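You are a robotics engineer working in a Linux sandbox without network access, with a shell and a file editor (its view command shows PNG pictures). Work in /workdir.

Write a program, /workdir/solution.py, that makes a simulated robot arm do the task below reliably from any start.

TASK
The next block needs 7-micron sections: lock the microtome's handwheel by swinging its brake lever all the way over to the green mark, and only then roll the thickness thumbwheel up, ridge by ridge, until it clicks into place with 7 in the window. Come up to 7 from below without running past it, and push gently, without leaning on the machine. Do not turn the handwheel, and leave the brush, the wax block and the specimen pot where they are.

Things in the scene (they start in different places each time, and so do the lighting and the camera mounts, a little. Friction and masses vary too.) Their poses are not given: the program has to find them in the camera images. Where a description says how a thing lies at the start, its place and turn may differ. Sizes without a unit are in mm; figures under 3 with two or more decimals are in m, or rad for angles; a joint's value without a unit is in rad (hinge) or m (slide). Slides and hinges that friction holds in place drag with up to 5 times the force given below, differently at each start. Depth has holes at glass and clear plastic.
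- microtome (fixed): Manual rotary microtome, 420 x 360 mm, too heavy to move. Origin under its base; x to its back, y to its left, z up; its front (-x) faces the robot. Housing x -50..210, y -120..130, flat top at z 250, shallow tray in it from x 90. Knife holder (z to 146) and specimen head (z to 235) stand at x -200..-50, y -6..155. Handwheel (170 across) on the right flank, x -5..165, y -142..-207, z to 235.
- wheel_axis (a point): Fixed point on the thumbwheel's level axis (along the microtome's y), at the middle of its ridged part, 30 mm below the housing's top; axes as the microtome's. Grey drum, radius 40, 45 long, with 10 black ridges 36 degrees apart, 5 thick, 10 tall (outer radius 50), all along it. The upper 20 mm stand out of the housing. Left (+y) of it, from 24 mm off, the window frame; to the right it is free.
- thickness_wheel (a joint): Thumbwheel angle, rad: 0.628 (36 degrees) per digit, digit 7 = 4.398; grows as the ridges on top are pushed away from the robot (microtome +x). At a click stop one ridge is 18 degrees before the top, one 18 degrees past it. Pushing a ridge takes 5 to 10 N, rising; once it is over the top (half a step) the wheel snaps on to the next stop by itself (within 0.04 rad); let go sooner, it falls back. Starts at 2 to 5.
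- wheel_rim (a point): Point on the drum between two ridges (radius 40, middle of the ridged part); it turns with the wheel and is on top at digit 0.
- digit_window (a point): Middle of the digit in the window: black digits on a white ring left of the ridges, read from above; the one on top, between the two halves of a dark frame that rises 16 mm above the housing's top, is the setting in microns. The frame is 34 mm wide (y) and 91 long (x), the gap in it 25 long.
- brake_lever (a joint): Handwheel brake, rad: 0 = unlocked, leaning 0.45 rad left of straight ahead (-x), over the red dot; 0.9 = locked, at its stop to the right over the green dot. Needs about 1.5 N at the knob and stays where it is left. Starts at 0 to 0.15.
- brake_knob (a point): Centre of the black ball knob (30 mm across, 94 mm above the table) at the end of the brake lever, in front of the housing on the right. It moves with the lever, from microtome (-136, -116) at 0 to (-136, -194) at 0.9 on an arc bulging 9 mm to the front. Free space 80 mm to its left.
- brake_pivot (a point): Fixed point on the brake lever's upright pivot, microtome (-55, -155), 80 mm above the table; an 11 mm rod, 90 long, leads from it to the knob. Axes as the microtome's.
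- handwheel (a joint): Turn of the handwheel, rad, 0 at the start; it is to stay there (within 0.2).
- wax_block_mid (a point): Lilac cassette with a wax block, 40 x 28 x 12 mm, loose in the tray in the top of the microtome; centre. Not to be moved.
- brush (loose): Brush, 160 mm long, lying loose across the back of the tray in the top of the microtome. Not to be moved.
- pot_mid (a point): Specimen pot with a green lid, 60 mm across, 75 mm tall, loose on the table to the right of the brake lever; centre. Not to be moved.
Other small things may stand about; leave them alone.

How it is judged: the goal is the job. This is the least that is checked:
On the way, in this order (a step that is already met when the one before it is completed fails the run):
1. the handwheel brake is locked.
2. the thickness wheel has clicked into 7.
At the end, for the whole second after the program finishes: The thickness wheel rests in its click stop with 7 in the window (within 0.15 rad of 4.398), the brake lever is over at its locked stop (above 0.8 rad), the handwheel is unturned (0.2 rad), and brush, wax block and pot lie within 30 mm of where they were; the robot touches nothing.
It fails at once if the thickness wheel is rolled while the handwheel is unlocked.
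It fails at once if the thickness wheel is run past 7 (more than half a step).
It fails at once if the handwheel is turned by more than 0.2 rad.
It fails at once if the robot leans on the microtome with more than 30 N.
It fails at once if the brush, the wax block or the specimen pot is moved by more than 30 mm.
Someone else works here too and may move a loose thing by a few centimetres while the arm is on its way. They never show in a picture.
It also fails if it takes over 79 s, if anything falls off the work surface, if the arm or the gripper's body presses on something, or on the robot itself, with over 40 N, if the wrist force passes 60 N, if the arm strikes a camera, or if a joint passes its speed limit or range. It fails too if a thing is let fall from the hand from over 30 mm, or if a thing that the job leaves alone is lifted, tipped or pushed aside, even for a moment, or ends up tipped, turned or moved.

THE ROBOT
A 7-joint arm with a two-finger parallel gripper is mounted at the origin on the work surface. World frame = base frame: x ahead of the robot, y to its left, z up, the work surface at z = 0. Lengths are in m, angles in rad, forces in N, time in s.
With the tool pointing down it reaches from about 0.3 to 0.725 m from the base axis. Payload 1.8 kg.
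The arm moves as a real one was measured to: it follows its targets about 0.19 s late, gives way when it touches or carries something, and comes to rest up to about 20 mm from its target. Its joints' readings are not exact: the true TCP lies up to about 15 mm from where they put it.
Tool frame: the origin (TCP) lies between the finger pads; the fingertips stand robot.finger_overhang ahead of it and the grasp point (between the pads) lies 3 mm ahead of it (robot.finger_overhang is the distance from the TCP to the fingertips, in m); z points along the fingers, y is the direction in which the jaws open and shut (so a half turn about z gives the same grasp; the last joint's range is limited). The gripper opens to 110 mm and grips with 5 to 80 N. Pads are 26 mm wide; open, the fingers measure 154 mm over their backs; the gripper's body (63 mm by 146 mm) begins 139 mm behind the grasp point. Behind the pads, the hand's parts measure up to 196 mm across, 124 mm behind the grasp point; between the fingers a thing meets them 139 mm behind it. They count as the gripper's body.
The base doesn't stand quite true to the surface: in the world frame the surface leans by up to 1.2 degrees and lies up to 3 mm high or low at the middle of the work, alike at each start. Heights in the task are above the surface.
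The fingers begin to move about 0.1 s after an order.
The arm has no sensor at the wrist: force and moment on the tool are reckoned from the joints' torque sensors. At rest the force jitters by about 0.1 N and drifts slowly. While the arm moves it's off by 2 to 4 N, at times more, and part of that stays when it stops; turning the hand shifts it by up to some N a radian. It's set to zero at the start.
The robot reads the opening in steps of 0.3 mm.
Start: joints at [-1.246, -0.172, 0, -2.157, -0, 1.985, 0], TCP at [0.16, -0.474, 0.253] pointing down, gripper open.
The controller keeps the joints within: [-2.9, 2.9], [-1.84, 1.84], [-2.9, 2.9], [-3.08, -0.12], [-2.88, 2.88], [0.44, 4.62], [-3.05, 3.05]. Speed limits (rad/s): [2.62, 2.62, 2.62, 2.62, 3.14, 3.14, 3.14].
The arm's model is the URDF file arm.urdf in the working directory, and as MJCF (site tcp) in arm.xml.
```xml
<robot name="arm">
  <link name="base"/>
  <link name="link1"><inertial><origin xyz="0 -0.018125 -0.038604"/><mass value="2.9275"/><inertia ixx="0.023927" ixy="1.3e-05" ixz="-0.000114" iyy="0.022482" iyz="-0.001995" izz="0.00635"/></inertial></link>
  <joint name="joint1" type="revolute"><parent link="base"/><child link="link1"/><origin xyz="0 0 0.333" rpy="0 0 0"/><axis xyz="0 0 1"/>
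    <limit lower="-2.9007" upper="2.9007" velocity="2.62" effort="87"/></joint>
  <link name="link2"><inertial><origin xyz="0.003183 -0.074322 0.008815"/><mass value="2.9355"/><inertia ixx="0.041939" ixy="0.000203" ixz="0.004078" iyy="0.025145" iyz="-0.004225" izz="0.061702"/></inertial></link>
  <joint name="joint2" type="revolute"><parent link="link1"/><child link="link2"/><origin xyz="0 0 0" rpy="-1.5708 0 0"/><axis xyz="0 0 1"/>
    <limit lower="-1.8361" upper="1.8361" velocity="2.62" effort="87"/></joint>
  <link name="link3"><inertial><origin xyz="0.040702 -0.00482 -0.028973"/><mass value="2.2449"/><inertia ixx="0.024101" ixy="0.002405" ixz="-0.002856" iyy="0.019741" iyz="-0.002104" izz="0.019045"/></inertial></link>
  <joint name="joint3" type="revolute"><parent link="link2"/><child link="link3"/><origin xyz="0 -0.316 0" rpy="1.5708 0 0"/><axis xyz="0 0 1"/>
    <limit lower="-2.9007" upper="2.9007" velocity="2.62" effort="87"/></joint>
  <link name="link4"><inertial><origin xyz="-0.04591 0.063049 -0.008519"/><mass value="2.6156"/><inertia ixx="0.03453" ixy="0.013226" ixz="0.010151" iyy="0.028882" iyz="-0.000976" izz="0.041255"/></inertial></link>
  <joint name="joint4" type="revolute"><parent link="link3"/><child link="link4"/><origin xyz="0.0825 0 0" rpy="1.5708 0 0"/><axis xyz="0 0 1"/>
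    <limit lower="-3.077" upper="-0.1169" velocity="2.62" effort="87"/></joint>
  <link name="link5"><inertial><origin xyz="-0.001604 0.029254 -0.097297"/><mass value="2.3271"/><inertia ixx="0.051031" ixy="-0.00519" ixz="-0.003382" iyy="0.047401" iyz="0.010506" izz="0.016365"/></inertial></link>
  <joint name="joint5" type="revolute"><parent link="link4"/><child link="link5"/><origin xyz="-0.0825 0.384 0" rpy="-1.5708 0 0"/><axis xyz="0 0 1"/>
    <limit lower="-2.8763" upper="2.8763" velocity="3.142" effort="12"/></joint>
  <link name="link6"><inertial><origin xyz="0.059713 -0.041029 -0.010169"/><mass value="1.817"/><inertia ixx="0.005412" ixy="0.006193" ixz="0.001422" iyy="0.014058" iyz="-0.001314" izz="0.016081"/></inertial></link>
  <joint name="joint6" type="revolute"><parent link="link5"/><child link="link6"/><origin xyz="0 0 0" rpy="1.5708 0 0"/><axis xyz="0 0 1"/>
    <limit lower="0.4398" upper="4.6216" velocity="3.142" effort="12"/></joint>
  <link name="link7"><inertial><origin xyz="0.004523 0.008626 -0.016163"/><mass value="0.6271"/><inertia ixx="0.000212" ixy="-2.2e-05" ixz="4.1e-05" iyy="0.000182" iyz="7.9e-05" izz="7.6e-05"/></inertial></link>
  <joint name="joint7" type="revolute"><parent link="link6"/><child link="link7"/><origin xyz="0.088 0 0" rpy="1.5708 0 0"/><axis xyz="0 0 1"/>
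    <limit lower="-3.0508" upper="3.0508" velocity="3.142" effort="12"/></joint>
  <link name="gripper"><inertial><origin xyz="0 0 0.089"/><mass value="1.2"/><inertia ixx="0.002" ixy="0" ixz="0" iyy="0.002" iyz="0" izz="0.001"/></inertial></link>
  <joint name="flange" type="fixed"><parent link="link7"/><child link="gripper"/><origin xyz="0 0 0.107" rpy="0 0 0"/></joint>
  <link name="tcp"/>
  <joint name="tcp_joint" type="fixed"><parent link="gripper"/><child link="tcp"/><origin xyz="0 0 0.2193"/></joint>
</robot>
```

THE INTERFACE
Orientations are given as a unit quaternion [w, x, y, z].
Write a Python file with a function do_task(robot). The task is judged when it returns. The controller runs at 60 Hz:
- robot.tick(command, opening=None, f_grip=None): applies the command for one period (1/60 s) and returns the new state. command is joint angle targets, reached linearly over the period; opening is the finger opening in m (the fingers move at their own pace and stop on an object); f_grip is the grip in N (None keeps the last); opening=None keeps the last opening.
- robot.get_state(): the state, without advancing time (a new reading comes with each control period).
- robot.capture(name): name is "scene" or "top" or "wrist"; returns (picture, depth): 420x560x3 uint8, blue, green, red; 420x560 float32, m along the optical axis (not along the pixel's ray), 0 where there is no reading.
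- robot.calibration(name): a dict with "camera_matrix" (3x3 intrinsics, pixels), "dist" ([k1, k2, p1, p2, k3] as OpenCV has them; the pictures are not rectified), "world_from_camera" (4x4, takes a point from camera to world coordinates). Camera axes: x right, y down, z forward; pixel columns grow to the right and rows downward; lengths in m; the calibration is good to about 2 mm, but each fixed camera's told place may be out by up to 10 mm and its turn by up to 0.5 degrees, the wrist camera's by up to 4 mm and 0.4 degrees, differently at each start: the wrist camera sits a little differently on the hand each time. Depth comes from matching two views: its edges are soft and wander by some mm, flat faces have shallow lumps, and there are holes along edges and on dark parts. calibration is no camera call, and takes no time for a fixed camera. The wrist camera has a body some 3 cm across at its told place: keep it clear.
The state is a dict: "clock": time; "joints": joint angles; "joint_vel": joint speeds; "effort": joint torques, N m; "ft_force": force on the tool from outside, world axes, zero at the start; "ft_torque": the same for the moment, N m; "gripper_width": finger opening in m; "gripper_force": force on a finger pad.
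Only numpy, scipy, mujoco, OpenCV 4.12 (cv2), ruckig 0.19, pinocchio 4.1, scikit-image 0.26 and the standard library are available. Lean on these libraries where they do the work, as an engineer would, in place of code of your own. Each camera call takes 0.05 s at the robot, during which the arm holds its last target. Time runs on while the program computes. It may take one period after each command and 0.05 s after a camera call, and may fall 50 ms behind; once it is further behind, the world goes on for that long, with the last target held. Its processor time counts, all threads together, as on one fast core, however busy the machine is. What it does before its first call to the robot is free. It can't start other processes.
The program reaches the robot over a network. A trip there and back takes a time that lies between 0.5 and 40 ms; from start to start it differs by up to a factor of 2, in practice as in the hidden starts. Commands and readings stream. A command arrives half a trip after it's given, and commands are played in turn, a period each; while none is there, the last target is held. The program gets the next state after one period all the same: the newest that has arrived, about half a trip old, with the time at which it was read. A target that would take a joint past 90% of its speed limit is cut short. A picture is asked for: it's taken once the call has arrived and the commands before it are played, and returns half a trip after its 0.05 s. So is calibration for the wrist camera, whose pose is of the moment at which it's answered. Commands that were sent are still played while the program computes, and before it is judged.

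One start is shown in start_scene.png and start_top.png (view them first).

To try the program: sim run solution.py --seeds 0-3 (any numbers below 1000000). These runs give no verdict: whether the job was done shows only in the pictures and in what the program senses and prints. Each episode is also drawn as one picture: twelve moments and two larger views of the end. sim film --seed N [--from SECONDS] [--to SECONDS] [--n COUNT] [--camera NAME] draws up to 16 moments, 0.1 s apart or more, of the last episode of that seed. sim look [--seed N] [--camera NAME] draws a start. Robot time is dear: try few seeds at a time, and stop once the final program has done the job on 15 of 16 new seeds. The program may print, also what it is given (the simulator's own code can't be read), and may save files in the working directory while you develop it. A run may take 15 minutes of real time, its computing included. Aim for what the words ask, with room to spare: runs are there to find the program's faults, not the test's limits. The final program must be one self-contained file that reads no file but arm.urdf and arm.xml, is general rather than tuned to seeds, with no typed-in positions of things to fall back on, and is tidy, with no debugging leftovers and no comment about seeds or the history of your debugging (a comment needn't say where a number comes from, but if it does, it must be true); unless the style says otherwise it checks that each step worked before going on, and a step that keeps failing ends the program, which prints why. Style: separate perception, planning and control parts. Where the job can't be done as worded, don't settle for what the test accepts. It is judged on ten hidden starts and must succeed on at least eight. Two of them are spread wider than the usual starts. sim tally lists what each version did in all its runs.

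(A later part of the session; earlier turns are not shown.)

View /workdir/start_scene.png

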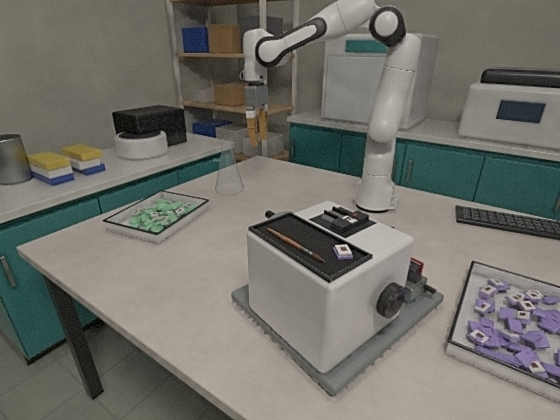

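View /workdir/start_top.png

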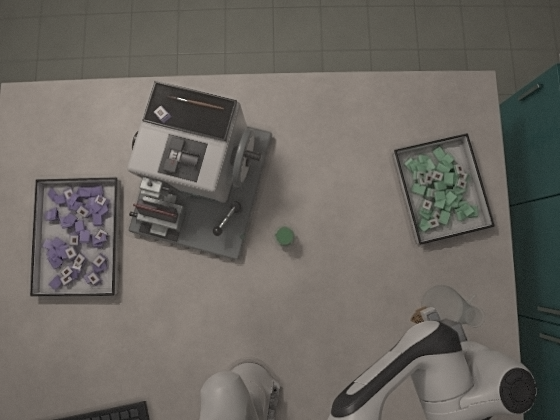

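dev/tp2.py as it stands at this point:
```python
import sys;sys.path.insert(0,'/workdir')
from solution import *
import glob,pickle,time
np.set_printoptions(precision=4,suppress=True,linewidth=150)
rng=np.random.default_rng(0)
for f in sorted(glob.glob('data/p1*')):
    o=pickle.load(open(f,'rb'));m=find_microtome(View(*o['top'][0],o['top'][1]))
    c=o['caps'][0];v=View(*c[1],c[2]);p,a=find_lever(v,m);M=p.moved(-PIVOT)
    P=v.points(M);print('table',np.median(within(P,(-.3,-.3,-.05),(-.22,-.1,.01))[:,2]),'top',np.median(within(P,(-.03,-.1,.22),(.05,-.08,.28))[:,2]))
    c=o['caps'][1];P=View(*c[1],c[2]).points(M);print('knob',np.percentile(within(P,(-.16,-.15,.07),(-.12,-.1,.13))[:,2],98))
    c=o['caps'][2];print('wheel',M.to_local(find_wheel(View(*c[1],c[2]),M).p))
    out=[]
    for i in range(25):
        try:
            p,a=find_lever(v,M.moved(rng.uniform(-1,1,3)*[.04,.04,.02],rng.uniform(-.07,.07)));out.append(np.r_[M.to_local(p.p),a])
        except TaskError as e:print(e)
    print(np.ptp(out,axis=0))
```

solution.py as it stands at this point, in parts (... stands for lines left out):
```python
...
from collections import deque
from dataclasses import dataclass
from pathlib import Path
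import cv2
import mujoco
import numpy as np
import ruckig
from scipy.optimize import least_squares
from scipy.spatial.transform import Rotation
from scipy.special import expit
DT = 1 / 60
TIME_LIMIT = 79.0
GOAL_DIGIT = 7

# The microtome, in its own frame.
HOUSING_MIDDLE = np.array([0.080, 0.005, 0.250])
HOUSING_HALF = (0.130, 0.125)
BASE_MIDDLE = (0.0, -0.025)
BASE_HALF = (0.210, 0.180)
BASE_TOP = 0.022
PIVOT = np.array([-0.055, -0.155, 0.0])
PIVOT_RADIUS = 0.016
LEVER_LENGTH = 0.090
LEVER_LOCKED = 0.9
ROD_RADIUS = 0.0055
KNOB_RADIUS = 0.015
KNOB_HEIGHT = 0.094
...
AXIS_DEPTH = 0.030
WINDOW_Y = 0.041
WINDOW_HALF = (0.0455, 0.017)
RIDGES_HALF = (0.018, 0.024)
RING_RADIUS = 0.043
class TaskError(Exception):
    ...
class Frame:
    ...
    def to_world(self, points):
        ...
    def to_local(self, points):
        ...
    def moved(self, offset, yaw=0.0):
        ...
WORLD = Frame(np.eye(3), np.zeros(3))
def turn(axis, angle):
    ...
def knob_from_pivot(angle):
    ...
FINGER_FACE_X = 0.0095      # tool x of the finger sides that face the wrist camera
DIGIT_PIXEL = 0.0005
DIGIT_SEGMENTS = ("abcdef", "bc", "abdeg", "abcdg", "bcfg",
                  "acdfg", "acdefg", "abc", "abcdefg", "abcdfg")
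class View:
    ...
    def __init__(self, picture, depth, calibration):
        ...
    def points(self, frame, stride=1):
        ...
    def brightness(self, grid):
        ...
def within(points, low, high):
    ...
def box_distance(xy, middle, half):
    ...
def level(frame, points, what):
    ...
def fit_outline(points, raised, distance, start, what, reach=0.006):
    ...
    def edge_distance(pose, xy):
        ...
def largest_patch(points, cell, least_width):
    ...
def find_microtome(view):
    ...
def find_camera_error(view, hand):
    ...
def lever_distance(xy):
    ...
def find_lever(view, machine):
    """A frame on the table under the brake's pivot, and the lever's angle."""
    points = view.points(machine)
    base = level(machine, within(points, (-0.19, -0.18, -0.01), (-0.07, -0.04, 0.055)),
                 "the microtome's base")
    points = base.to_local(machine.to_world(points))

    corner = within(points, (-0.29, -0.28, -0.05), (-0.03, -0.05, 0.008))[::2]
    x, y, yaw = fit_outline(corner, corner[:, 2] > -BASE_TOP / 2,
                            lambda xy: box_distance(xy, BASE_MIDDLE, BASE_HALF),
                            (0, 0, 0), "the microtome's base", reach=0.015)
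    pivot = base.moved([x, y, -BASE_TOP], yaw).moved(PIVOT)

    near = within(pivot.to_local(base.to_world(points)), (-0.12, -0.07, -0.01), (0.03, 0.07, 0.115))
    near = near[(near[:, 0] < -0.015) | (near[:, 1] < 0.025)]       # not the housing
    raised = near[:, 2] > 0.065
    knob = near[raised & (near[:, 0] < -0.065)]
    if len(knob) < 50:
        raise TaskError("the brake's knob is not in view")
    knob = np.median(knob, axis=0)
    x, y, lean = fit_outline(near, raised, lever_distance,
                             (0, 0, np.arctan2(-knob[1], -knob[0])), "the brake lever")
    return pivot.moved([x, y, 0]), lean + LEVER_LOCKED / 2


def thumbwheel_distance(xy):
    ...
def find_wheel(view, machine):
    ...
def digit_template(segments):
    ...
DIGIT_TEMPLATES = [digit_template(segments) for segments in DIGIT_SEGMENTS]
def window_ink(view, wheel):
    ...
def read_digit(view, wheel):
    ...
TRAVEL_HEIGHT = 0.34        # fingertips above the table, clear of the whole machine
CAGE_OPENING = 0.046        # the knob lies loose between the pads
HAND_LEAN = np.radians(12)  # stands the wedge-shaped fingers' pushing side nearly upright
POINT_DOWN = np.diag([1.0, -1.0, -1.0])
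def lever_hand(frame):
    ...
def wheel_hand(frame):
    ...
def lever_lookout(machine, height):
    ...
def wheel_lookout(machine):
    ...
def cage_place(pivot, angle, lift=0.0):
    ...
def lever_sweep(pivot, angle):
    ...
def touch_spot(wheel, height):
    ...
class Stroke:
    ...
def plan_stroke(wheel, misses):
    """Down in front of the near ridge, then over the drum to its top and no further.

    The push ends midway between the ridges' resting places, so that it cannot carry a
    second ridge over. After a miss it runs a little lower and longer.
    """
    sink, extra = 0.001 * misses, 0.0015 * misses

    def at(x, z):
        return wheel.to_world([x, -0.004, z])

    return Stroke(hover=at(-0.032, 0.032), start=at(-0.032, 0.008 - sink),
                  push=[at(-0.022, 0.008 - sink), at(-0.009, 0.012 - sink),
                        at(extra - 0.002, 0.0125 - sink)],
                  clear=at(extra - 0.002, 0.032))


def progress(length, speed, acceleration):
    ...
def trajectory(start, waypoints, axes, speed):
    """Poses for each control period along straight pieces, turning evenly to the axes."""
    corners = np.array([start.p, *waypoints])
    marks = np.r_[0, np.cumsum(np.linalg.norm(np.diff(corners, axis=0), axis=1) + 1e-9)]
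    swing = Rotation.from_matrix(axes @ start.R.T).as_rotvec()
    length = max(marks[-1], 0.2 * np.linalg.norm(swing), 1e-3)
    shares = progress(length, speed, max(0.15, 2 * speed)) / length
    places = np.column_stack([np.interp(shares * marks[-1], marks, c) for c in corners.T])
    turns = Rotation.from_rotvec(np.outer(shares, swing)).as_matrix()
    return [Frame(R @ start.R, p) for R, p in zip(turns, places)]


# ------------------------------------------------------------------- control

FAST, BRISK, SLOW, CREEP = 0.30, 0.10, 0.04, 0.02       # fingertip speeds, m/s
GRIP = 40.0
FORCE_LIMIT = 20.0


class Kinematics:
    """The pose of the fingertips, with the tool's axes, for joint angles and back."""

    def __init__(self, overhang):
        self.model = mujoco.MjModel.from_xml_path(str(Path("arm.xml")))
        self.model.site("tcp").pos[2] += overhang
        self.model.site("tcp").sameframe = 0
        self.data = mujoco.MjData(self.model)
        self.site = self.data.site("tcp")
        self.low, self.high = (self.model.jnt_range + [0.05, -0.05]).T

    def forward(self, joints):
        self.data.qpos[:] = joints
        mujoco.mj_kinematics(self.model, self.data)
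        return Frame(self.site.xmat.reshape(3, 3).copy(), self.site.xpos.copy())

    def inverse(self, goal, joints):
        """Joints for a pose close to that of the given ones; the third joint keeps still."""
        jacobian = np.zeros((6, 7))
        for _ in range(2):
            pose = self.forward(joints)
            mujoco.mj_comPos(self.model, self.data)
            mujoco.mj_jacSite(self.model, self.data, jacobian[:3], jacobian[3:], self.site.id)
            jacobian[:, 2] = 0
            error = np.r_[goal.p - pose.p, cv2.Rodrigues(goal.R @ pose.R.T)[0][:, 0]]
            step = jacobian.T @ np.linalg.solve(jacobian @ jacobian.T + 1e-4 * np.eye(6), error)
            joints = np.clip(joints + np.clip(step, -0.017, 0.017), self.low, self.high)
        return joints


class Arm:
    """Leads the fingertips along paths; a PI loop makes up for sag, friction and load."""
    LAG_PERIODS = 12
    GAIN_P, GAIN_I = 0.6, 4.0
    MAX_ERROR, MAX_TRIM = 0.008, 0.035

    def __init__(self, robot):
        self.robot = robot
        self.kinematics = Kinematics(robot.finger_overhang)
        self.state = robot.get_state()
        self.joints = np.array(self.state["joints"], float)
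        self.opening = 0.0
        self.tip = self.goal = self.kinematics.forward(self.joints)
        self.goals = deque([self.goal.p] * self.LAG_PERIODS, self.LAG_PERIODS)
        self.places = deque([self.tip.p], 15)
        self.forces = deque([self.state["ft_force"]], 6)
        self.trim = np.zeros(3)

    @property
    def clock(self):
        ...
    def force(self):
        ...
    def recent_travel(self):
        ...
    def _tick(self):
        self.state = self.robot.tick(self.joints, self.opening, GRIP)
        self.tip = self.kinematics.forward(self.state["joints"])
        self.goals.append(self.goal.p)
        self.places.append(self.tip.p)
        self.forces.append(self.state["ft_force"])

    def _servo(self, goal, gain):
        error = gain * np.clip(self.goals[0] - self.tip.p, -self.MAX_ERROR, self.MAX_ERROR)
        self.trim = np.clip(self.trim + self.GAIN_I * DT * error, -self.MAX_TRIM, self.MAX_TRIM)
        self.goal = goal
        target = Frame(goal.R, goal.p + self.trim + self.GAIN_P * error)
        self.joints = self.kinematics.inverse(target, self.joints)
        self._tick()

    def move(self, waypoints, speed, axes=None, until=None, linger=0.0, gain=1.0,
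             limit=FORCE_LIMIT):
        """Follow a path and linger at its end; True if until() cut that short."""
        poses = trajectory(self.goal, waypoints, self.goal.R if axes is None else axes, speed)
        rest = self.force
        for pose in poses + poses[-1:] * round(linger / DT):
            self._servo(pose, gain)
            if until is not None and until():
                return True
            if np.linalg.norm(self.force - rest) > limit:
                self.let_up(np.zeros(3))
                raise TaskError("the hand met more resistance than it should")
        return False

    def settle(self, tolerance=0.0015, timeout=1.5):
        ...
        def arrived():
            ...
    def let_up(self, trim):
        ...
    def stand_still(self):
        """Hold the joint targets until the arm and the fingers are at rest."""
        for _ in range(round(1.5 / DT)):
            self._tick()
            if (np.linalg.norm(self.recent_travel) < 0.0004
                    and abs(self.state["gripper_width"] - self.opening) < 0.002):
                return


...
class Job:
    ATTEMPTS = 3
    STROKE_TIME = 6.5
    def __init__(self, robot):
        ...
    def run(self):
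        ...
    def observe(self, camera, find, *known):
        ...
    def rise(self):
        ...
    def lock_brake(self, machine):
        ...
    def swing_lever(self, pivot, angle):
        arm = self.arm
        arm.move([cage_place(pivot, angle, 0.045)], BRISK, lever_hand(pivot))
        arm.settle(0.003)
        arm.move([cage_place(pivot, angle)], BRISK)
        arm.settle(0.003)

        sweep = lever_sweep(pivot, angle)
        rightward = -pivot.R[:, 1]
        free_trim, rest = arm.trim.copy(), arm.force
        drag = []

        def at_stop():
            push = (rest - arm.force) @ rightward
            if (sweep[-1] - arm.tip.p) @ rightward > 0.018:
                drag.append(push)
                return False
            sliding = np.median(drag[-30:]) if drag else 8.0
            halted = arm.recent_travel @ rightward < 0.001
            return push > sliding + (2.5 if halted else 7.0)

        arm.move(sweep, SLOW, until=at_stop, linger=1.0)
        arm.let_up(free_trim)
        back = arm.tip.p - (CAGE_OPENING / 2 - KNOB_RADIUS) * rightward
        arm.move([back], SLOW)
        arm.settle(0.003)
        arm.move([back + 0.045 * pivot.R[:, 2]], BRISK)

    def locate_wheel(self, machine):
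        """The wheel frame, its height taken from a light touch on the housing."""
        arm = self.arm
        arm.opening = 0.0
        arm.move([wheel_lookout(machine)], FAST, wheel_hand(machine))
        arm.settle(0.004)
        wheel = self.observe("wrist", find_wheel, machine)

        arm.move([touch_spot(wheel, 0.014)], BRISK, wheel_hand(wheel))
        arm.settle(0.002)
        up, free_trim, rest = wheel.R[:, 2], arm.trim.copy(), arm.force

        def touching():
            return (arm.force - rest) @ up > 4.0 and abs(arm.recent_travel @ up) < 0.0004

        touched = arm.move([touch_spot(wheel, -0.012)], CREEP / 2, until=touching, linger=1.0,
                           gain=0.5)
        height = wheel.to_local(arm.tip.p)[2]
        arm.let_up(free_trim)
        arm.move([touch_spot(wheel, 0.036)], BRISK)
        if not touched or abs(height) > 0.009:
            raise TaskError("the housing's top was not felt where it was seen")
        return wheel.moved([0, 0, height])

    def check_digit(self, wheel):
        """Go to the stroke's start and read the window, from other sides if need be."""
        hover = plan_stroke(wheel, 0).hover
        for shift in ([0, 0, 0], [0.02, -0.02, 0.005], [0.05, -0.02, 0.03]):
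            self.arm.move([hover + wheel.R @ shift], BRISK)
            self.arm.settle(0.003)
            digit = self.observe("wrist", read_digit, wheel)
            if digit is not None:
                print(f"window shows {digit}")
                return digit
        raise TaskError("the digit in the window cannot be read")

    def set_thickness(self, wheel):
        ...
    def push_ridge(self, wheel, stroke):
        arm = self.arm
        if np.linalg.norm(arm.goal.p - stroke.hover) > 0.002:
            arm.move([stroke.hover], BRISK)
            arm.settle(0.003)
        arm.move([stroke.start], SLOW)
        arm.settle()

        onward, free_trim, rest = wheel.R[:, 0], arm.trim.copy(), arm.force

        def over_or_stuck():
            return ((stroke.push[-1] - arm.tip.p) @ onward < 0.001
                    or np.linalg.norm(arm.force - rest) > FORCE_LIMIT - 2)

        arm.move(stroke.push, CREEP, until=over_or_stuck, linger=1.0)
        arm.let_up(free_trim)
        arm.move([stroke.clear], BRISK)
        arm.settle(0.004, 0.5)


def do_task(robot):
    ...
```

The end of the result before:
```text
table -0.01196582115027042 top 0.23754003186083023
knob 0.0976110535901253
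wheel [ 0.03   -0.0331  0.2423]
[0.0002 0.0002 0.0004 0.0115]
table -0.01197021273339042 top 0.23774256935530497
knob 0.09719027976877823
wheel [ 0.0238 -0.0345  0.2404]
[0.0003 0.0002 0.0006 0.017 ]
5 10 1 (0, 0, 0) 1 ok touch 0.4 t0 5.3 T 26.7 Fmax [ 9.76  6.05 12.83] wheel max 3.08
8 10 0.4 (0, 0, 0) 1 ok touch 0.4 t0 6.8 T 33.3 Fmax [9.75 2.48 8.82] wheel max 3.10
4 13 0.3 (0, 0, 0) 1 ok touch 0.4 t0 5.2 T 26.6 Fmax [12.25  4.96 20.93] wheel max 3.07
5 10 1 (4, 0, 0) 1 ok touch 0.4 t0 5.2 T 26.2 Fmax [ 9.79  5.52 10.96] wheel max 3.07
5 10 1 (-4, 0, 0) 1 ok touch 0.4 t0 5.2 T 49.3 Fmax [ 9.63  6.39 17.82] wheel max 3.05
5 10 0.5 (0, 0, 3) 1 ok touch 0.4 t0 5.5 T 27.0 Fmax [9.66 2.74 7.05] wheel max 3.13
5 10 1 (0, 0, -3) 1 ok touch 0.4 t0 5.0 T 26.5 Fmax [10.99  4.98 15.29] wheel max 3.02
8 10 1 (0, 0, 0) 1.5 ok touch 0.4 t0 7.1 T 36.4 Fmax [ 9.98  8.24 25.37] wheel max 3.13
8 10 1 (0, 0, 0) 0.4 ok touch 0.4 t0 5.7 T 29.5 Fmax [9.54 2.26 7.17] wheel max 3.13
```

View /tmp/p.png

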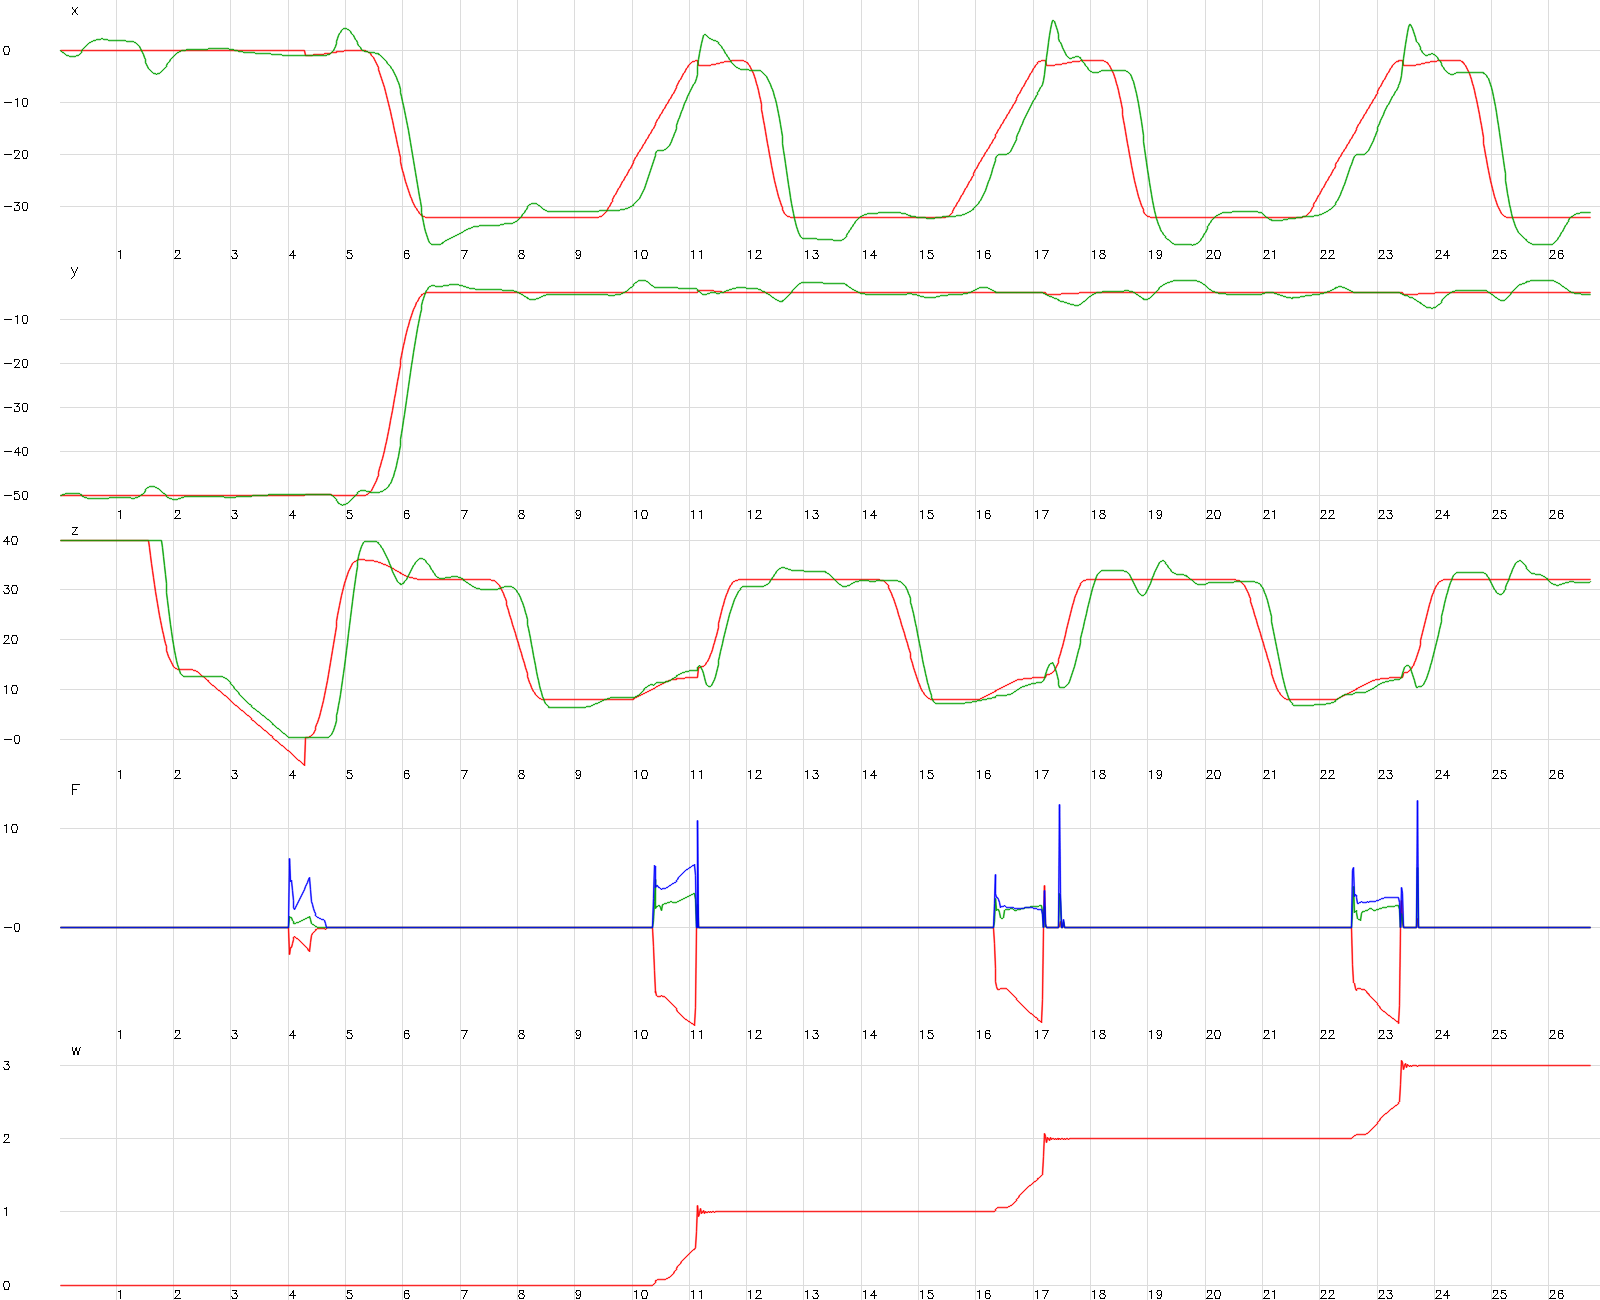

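```bash
cd /workdir; python3 - <<'E'
s=open('solution.py').read()
def rep(a,b):
    global s
    assert a in s,a
    s=s.replace(a,b)
rep("BASE_TOP = 0.022","BASE_TOP = 0.034")
rep("(-0.19, -0.18, -0.01), (-0.07, -0.04, 0.055)","(-0.19, -0.18, 0.0), (-0.07, -0.04, 0.07)")
rep("(-0.29, -0.28, -0.05)","(-0.29, -0.28, -0.06)")
rep("raised = near[:, 2] > 0.065","raised = near[:, 2] > 0.068")
rep("(0.03, 0.07, 0.115)","(0.03, 0.07, 0.12)")
rep('''    MAX_ERROR, MAX_TRIM = 0.008, 0.035
''','''    MAX_ERROR, MAX_TRIM = 0.008, 0.035
    FRICTION_LEAD = 0.0045      # how far friction keeps the fingertips behind their target
''')
rep('''        self.trim = np.zeros(3)

''','''        self.trim = np.zeros(3)
        self.heading = np.zeros(3)

''')
rep('''        self.goal = goal
        target = Frame(goal.R, goal.p + self.trim + self.GAIN_P * error)
        self.joints = self.kinematics.inverse(target, self.joints)
''','''        self.heading += (goal.p - self.goal.p) / 0.002
        self.heading /= max(1.0, np.linalg.norm(self.heading))
        self.goal = goal
        lead = self.FRICTION_LEAD * self.heading + self.trim + self.GAIN_P * error
        self.joints = self.kinematics.inverse(Frame(goal.R, goal.p + lead), self.joints)
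''')
rep('''a PI loop makes up for sag, friction and load."""''','''a PI loop makes up for sag and load."""''')
rep('''            return ((stroke.push[-1] - arm.tip.p) @ onward < 0.001
                    or np.linalg.norm(arm.force - rest) > FORCE_LIMIT - 2)
''','''            to_go, load = (stroke.push[-1] - arm.tip.p) @ onward, rest - arm.force
            snapped = to_go < 0.007 and load @ onward < 3.0
            return snapped or to_go < 0.001 or np.linalg.norm(load) > FORCE_LIMIT - 2
''')
rep('''        arm.let_up(free_trim)
        arm.move([stroke.clear], BRISK)
        arm.settle(0.004, 0.5)
''','''        arm.let_up(free_trim + 0.005 * wheel.R[:, 2])
        arm.move([stroke.clear], BRISK)
''')
rep("at(extra - 0.002, 0.0125 - sink)","at(0.002 + extra, 0.0125 - sink)")
rep("clear=at(extra - 0.002, 0.032)","clear=at(0.0, 0.032)")
rep('''            self.arm.move([hover + wheel.R @ shift], BRISK)
            self.arm.settle(0.003)
''','''            self.arm.move([hover + wheel.R @ shift], BRISK)
''')
rep('''            arm.move([stroke.hover], BRISK)
            arm.settle(0.003)
        arm.move([stroke.start], SLOW)
        arm.settle()
''','''            arm.move([stroke.hover], BRISK)
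        arm.settle(0.004)
        arm.move([stroke.start], SLOW)
        arm.settle(0.002)
''')
open('solution.py','w').write(s)
E
OMP_NUM_THREADS=1 python3 dev/tp2.py; OMP_NUM_THREADS=1 python3 dev/fake.py
```

View /tmp/p.png

```text
table 1.9683150138713203e-05 top 0.2495433287761661
knob 0.10875767659308222
wheel [ 0.0291 -0.0332  0.2544]
[0.0002 0.0001 0.0004 0.0044]
table 2.653077234412134e-05 top 0.24974256935530492
knob 0.10917711012002144
wheel [ 0.023  -0.035   0.2524]
[0.0004 0.0003 0.0006 0.0169]
5 10 1 (0, 0, 0) 1 ok touch 0.4 t0 5.2 T 26.0 Fmax [ 9.84  4.33 11.57] wheel max 3.12
8 10 0.4 (0, 0, 0) 1 ok touch 0.4 t0 6.4 T 27.5 Fmax [9.7  2.2  9.52] wheel max 3.11
4 13 0.3 (0, 0, 0) 1 ok touch 0.4 t0 5.2 T 23.8 Fmax [12.49  1.99  5.44] wheel max 3.10
5 10 1 (4, 0, 0) 1 ok touch 0.4 t0 5.2 T 25.6 Fmax [10.    6.14 20.04] wheel max 3.13
5 10 1 (-4, 0, 0) 1 ok touch 0.4 t0 5.3 T 26.8 Fmax [9.69 3.37 8.26] wheel max 3.11
5 10 0.5 (0, 0, 3) 1 ok touch 0.4 t0 5.9 T 26.7 Fmax [9.76 2.61 9.25] wheel max 3.19
5 10 1 (0, 0, -3) 1 ok touch 0.4 t0 4.8 T 25.5 Fmax [ 9.88  5.72 19.07] wheel max 3.07
8 10 1 (0, 0, 0) 1.5 ok touch 0.4 t0 6.9 T 31.3 Fmax [10.15  7.64 25.39] wheel max 3.19
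8 10 1 (0, 0, 0) 0.4 ok touch 0.4 t0 5.8 T 25.1 Fmax [9.6  2.08 6.27] wheel max 3.12
```

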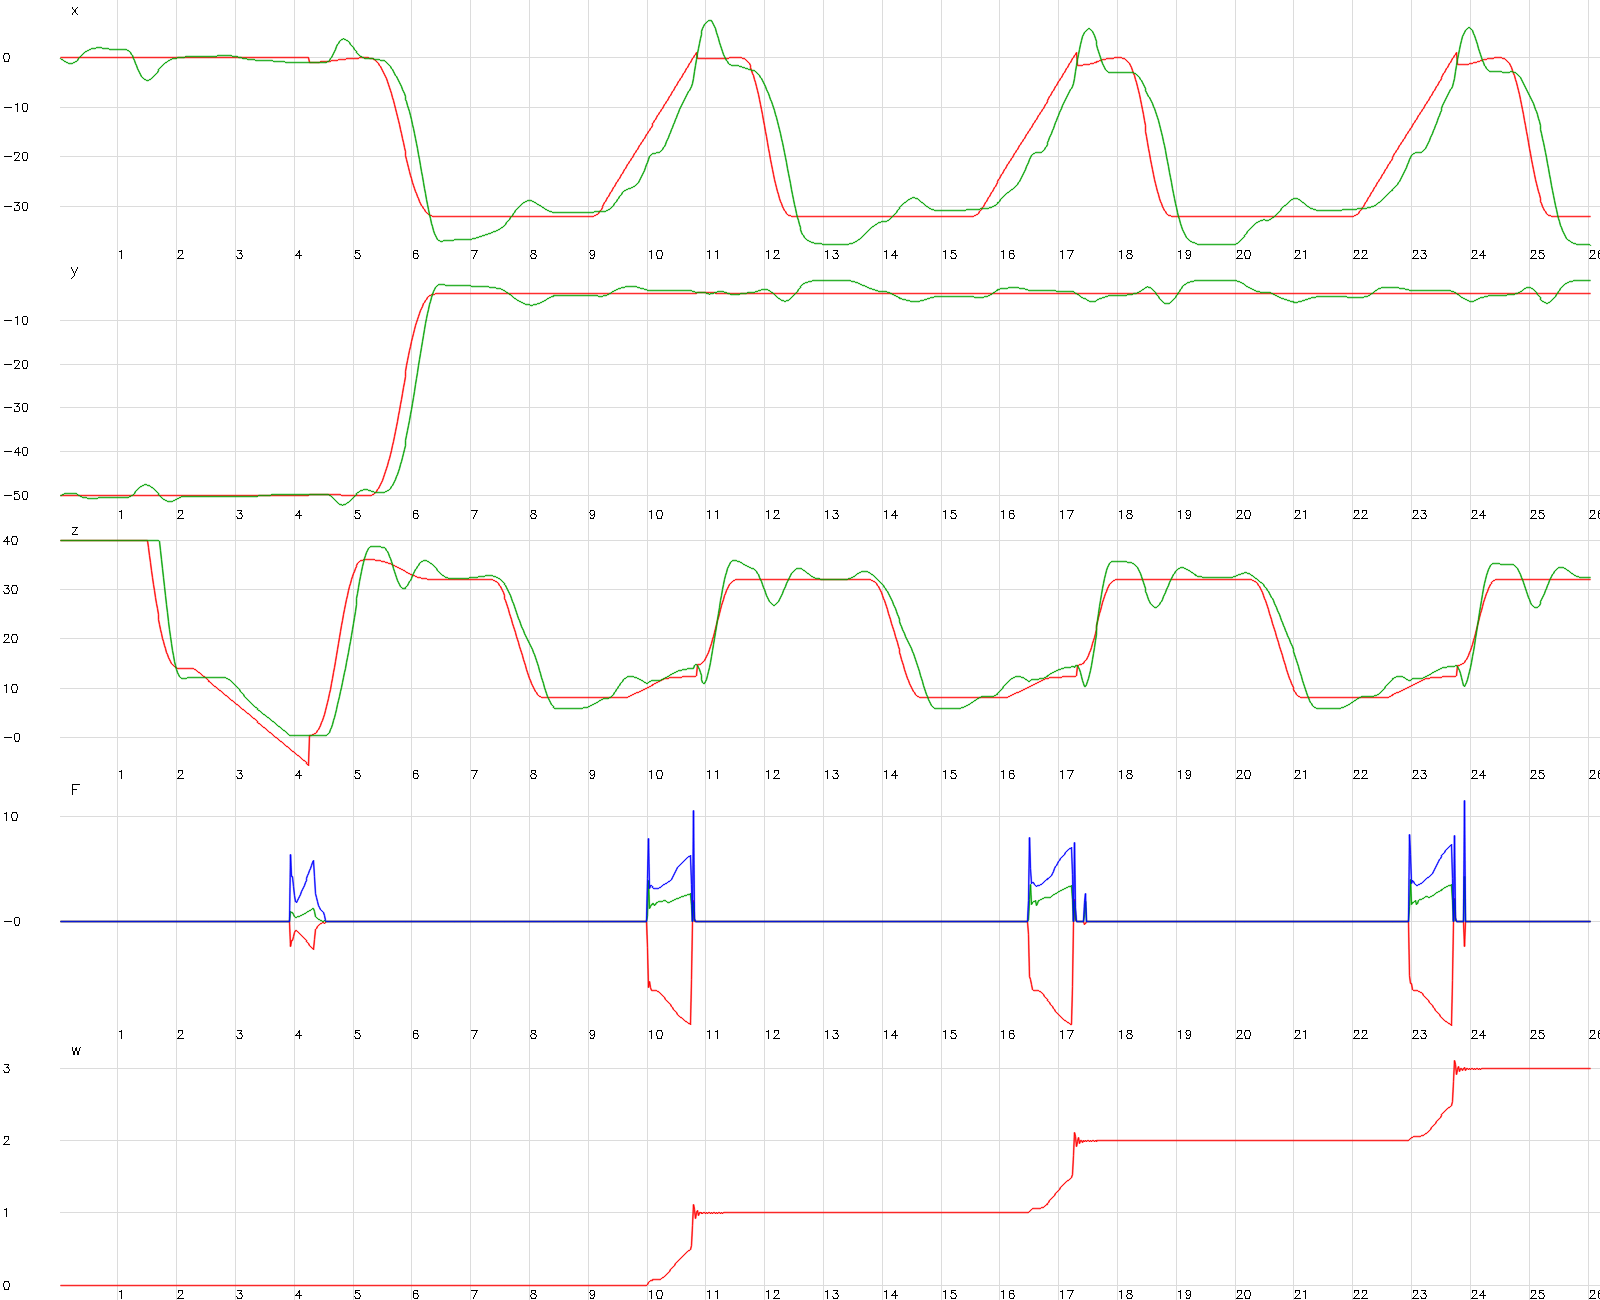

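```bash
cd /workdir; python3 - <<'E'
s=open('solution.py').read()
def rep(a,b):
    global s
    assert a in s,a
    s=s.replace(a,b)
a=s.index('    def inverse(self');b=s.index('    @property\n    def clock')
s=s[:a]+'''    def jacobian(self, point):
        """The hand's Jacobian at a world point, for the joints last given to forward."""
        jacobian = np.zeros((6, 7))
        mujoco.mj_comPos(self.model, self.data)
        mujoco.mj_jac(self.model, self.data, jacobian[:3], jacobian[3:], point,
                      self.model.body("gripper").id)
        return jacobian

    def inverse(self, goal, joints):
        """Joints for a pose close to that of the given ones; the third joint keeps still."""
        for _ in range(2):
            pose = self.forward(joints)
            jacobian = self.jacobian(pose.p)
            jacobian[:, 2] = 0
            error = np.r_[goal.p - pose.p, cv2.Rodrigues(goal.R @ pose.R.T)[0][:, 0]]
            step = jacobian.T @ np.linalg.solve(jacobian @ jacobian.T + 1e-4 * np.eye(6), error)
            joints = np.clip(joints + np.clip(step, -0.015, 0.015), self.low, self.high)
        return joints


class Arm:
    """Leads the fingertips along paths.

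    The arm hangs on its joint targets as on a spring. The targets are set ahead by as much
    as it takes to overcome the joints' friction, and to apply the force that a PI loop on
    the fingertips' place asks for.
    """
    # Fitted to logged moves of the arm.
    JOINT_STIFFNESS = np.diag([40.0, 30, 50, 25, 35, 25, 10])
    HAND_STIFFNESS = np.diag([440.0, 440, 440, 40, 40, 40])
    SPRING_SETBACK = 0.196      # from the fingertips to where the hand's spring acts
    FRICTION = np.array([0.5, 1.27, 0.35, 0.92, 0.5, 0.94, 0.98])

    LAG_PERIODS = 13
    GAIN_P, GAIN_I = 200.0, 1500.0      # N/m, N/(m s)
    MAX_ERROR, MAX_TRIM = 0.008, 22.0
    MAX_STEP = 0.035

    def __init__(self, robot):
        self.robot = robot
        self.kinematics = Kinematics(robot.finger_overhang)
        self.state = robot.get_state()
        self.joints = self.targets = np.array(self.state["joints"], float)
        self.opening = 0.0
        self.tip = self.goal = self.kinematics.forward(self.joints)
        self.goals = deque([self.goal.p] * self.LAG_PERIODS, self.LAG_PERIODS)
        self.places = deque([self.tip.p], 15)
        self.forces = deque([self.state["ft_force"]], 6)
        self.trim = np.zeros(3)
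        self.heading = np.zeros(7)

'''+s[b:]
rep("self.robot.tick(self.joints,","self.robot.tick(self.targets,")
a=s.index('        self.heading += ');b=s.index('        self._tick()\n\n    def move')
s=s[:a]+'''        joints = self.kinematics.inverse(goal, self.joints)
        self.heading = np.clip(self.heading + (joints - self.joints) / 0.002, -1, 1)
        self.goal, self.joints = goal, joints

        at_tip = self.kinematics.jacobian(goal.p)[:3]
        at_spring = self.kinematics.jacobian(goal.p - self.SPRING_SETBACK * goal.R[:, 2])
        stiffness = self.JOINT_STIFFNESS + at_spring.T @ self.HAND_STIFFNESS @ at_spring
        torque = 0.9 * self.FRICTION * self.heading + at_tip.T @ (self.trim + self.GAIN_P * error)
        step = joints + np.linalg.solve(stiffness, torque) - self.targets
        self.targets = self.targets + step / max(1.0, np.abs(step).max() / self.MAX_STEP)
'''+s[b:]
rep("free_trim + 0.005 * wheel.R[:, 2]","free_trim")
rep("self.let_up(np.zeros(3))","self.let_up(trim)")
rep("        rest = self.force\n        for pose","        rest, trim = self.force, self.trim\n        for pose")
rep("at(-0.009, 0.012 - sink)","at(-0.009, 0.0125 - sink)")
rep("0.002 + extra, 0.0125 - sink","0.002 + extra, 0.013 - sink")
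open('solution.py','w').write(s)
E
OMP_NUM_THREADS=1 python3 dev/fake.py
```

View /tmp/p.png

```text
5 10 1 (0, 0, 0) 1 ok touch 0.4 t0 5.3 T 22.8 Fmax [9.39 1.19 7.52] wheel max 3.10
8 10 0.4 (0, 0, 0) 1 ok touch 0.4 t0 6.6 T 29.0 Fmax [9.73 2.59 7.5 ] wheel max 3.21
4 13 0.3 (0, 0, 0) 1 ok touch 0.4 t0 5.2 T 22.9 Fmax [12.24  0.64  5.52] wheel max 3.16
5 10 1 (4, 0, 0) 1 ok touch 0.4 t0 5.3 T 22.3 Fmax [9.46 1.91 5.21] wheel max 3.09
5 10 1 (-4, 0, 0) 1 ok touch 0.4 t0 5.3 T 23.6 Fmax [9.35 0.85 6.74] wheel max 3.10
5 10 0.5 (0, 0, 3) 1 ok touch 0.4 t0 5.5 T 23.2 Fmax [9.34 0.76 6.01] wheel max 3.18
5 10 1 (0, 0, -3) 1 ok touch 0.4 t0 5.0 T 22.5 Fmax [10.4   1.84  8.54] wheel max 3.04
8 10 1 (0, 0, 0) 1.5 ok touch 0.4 t0 7.1 T 31.8 Fmax [9.7  3.03 8.34] wheel max 3.20
8 10 1 (0, 0, 0) 0.4 ok touch 0.4 t0 5.9 T 26.8 Fmax [9.42 2.57 6.58] wheel max 3.16
```

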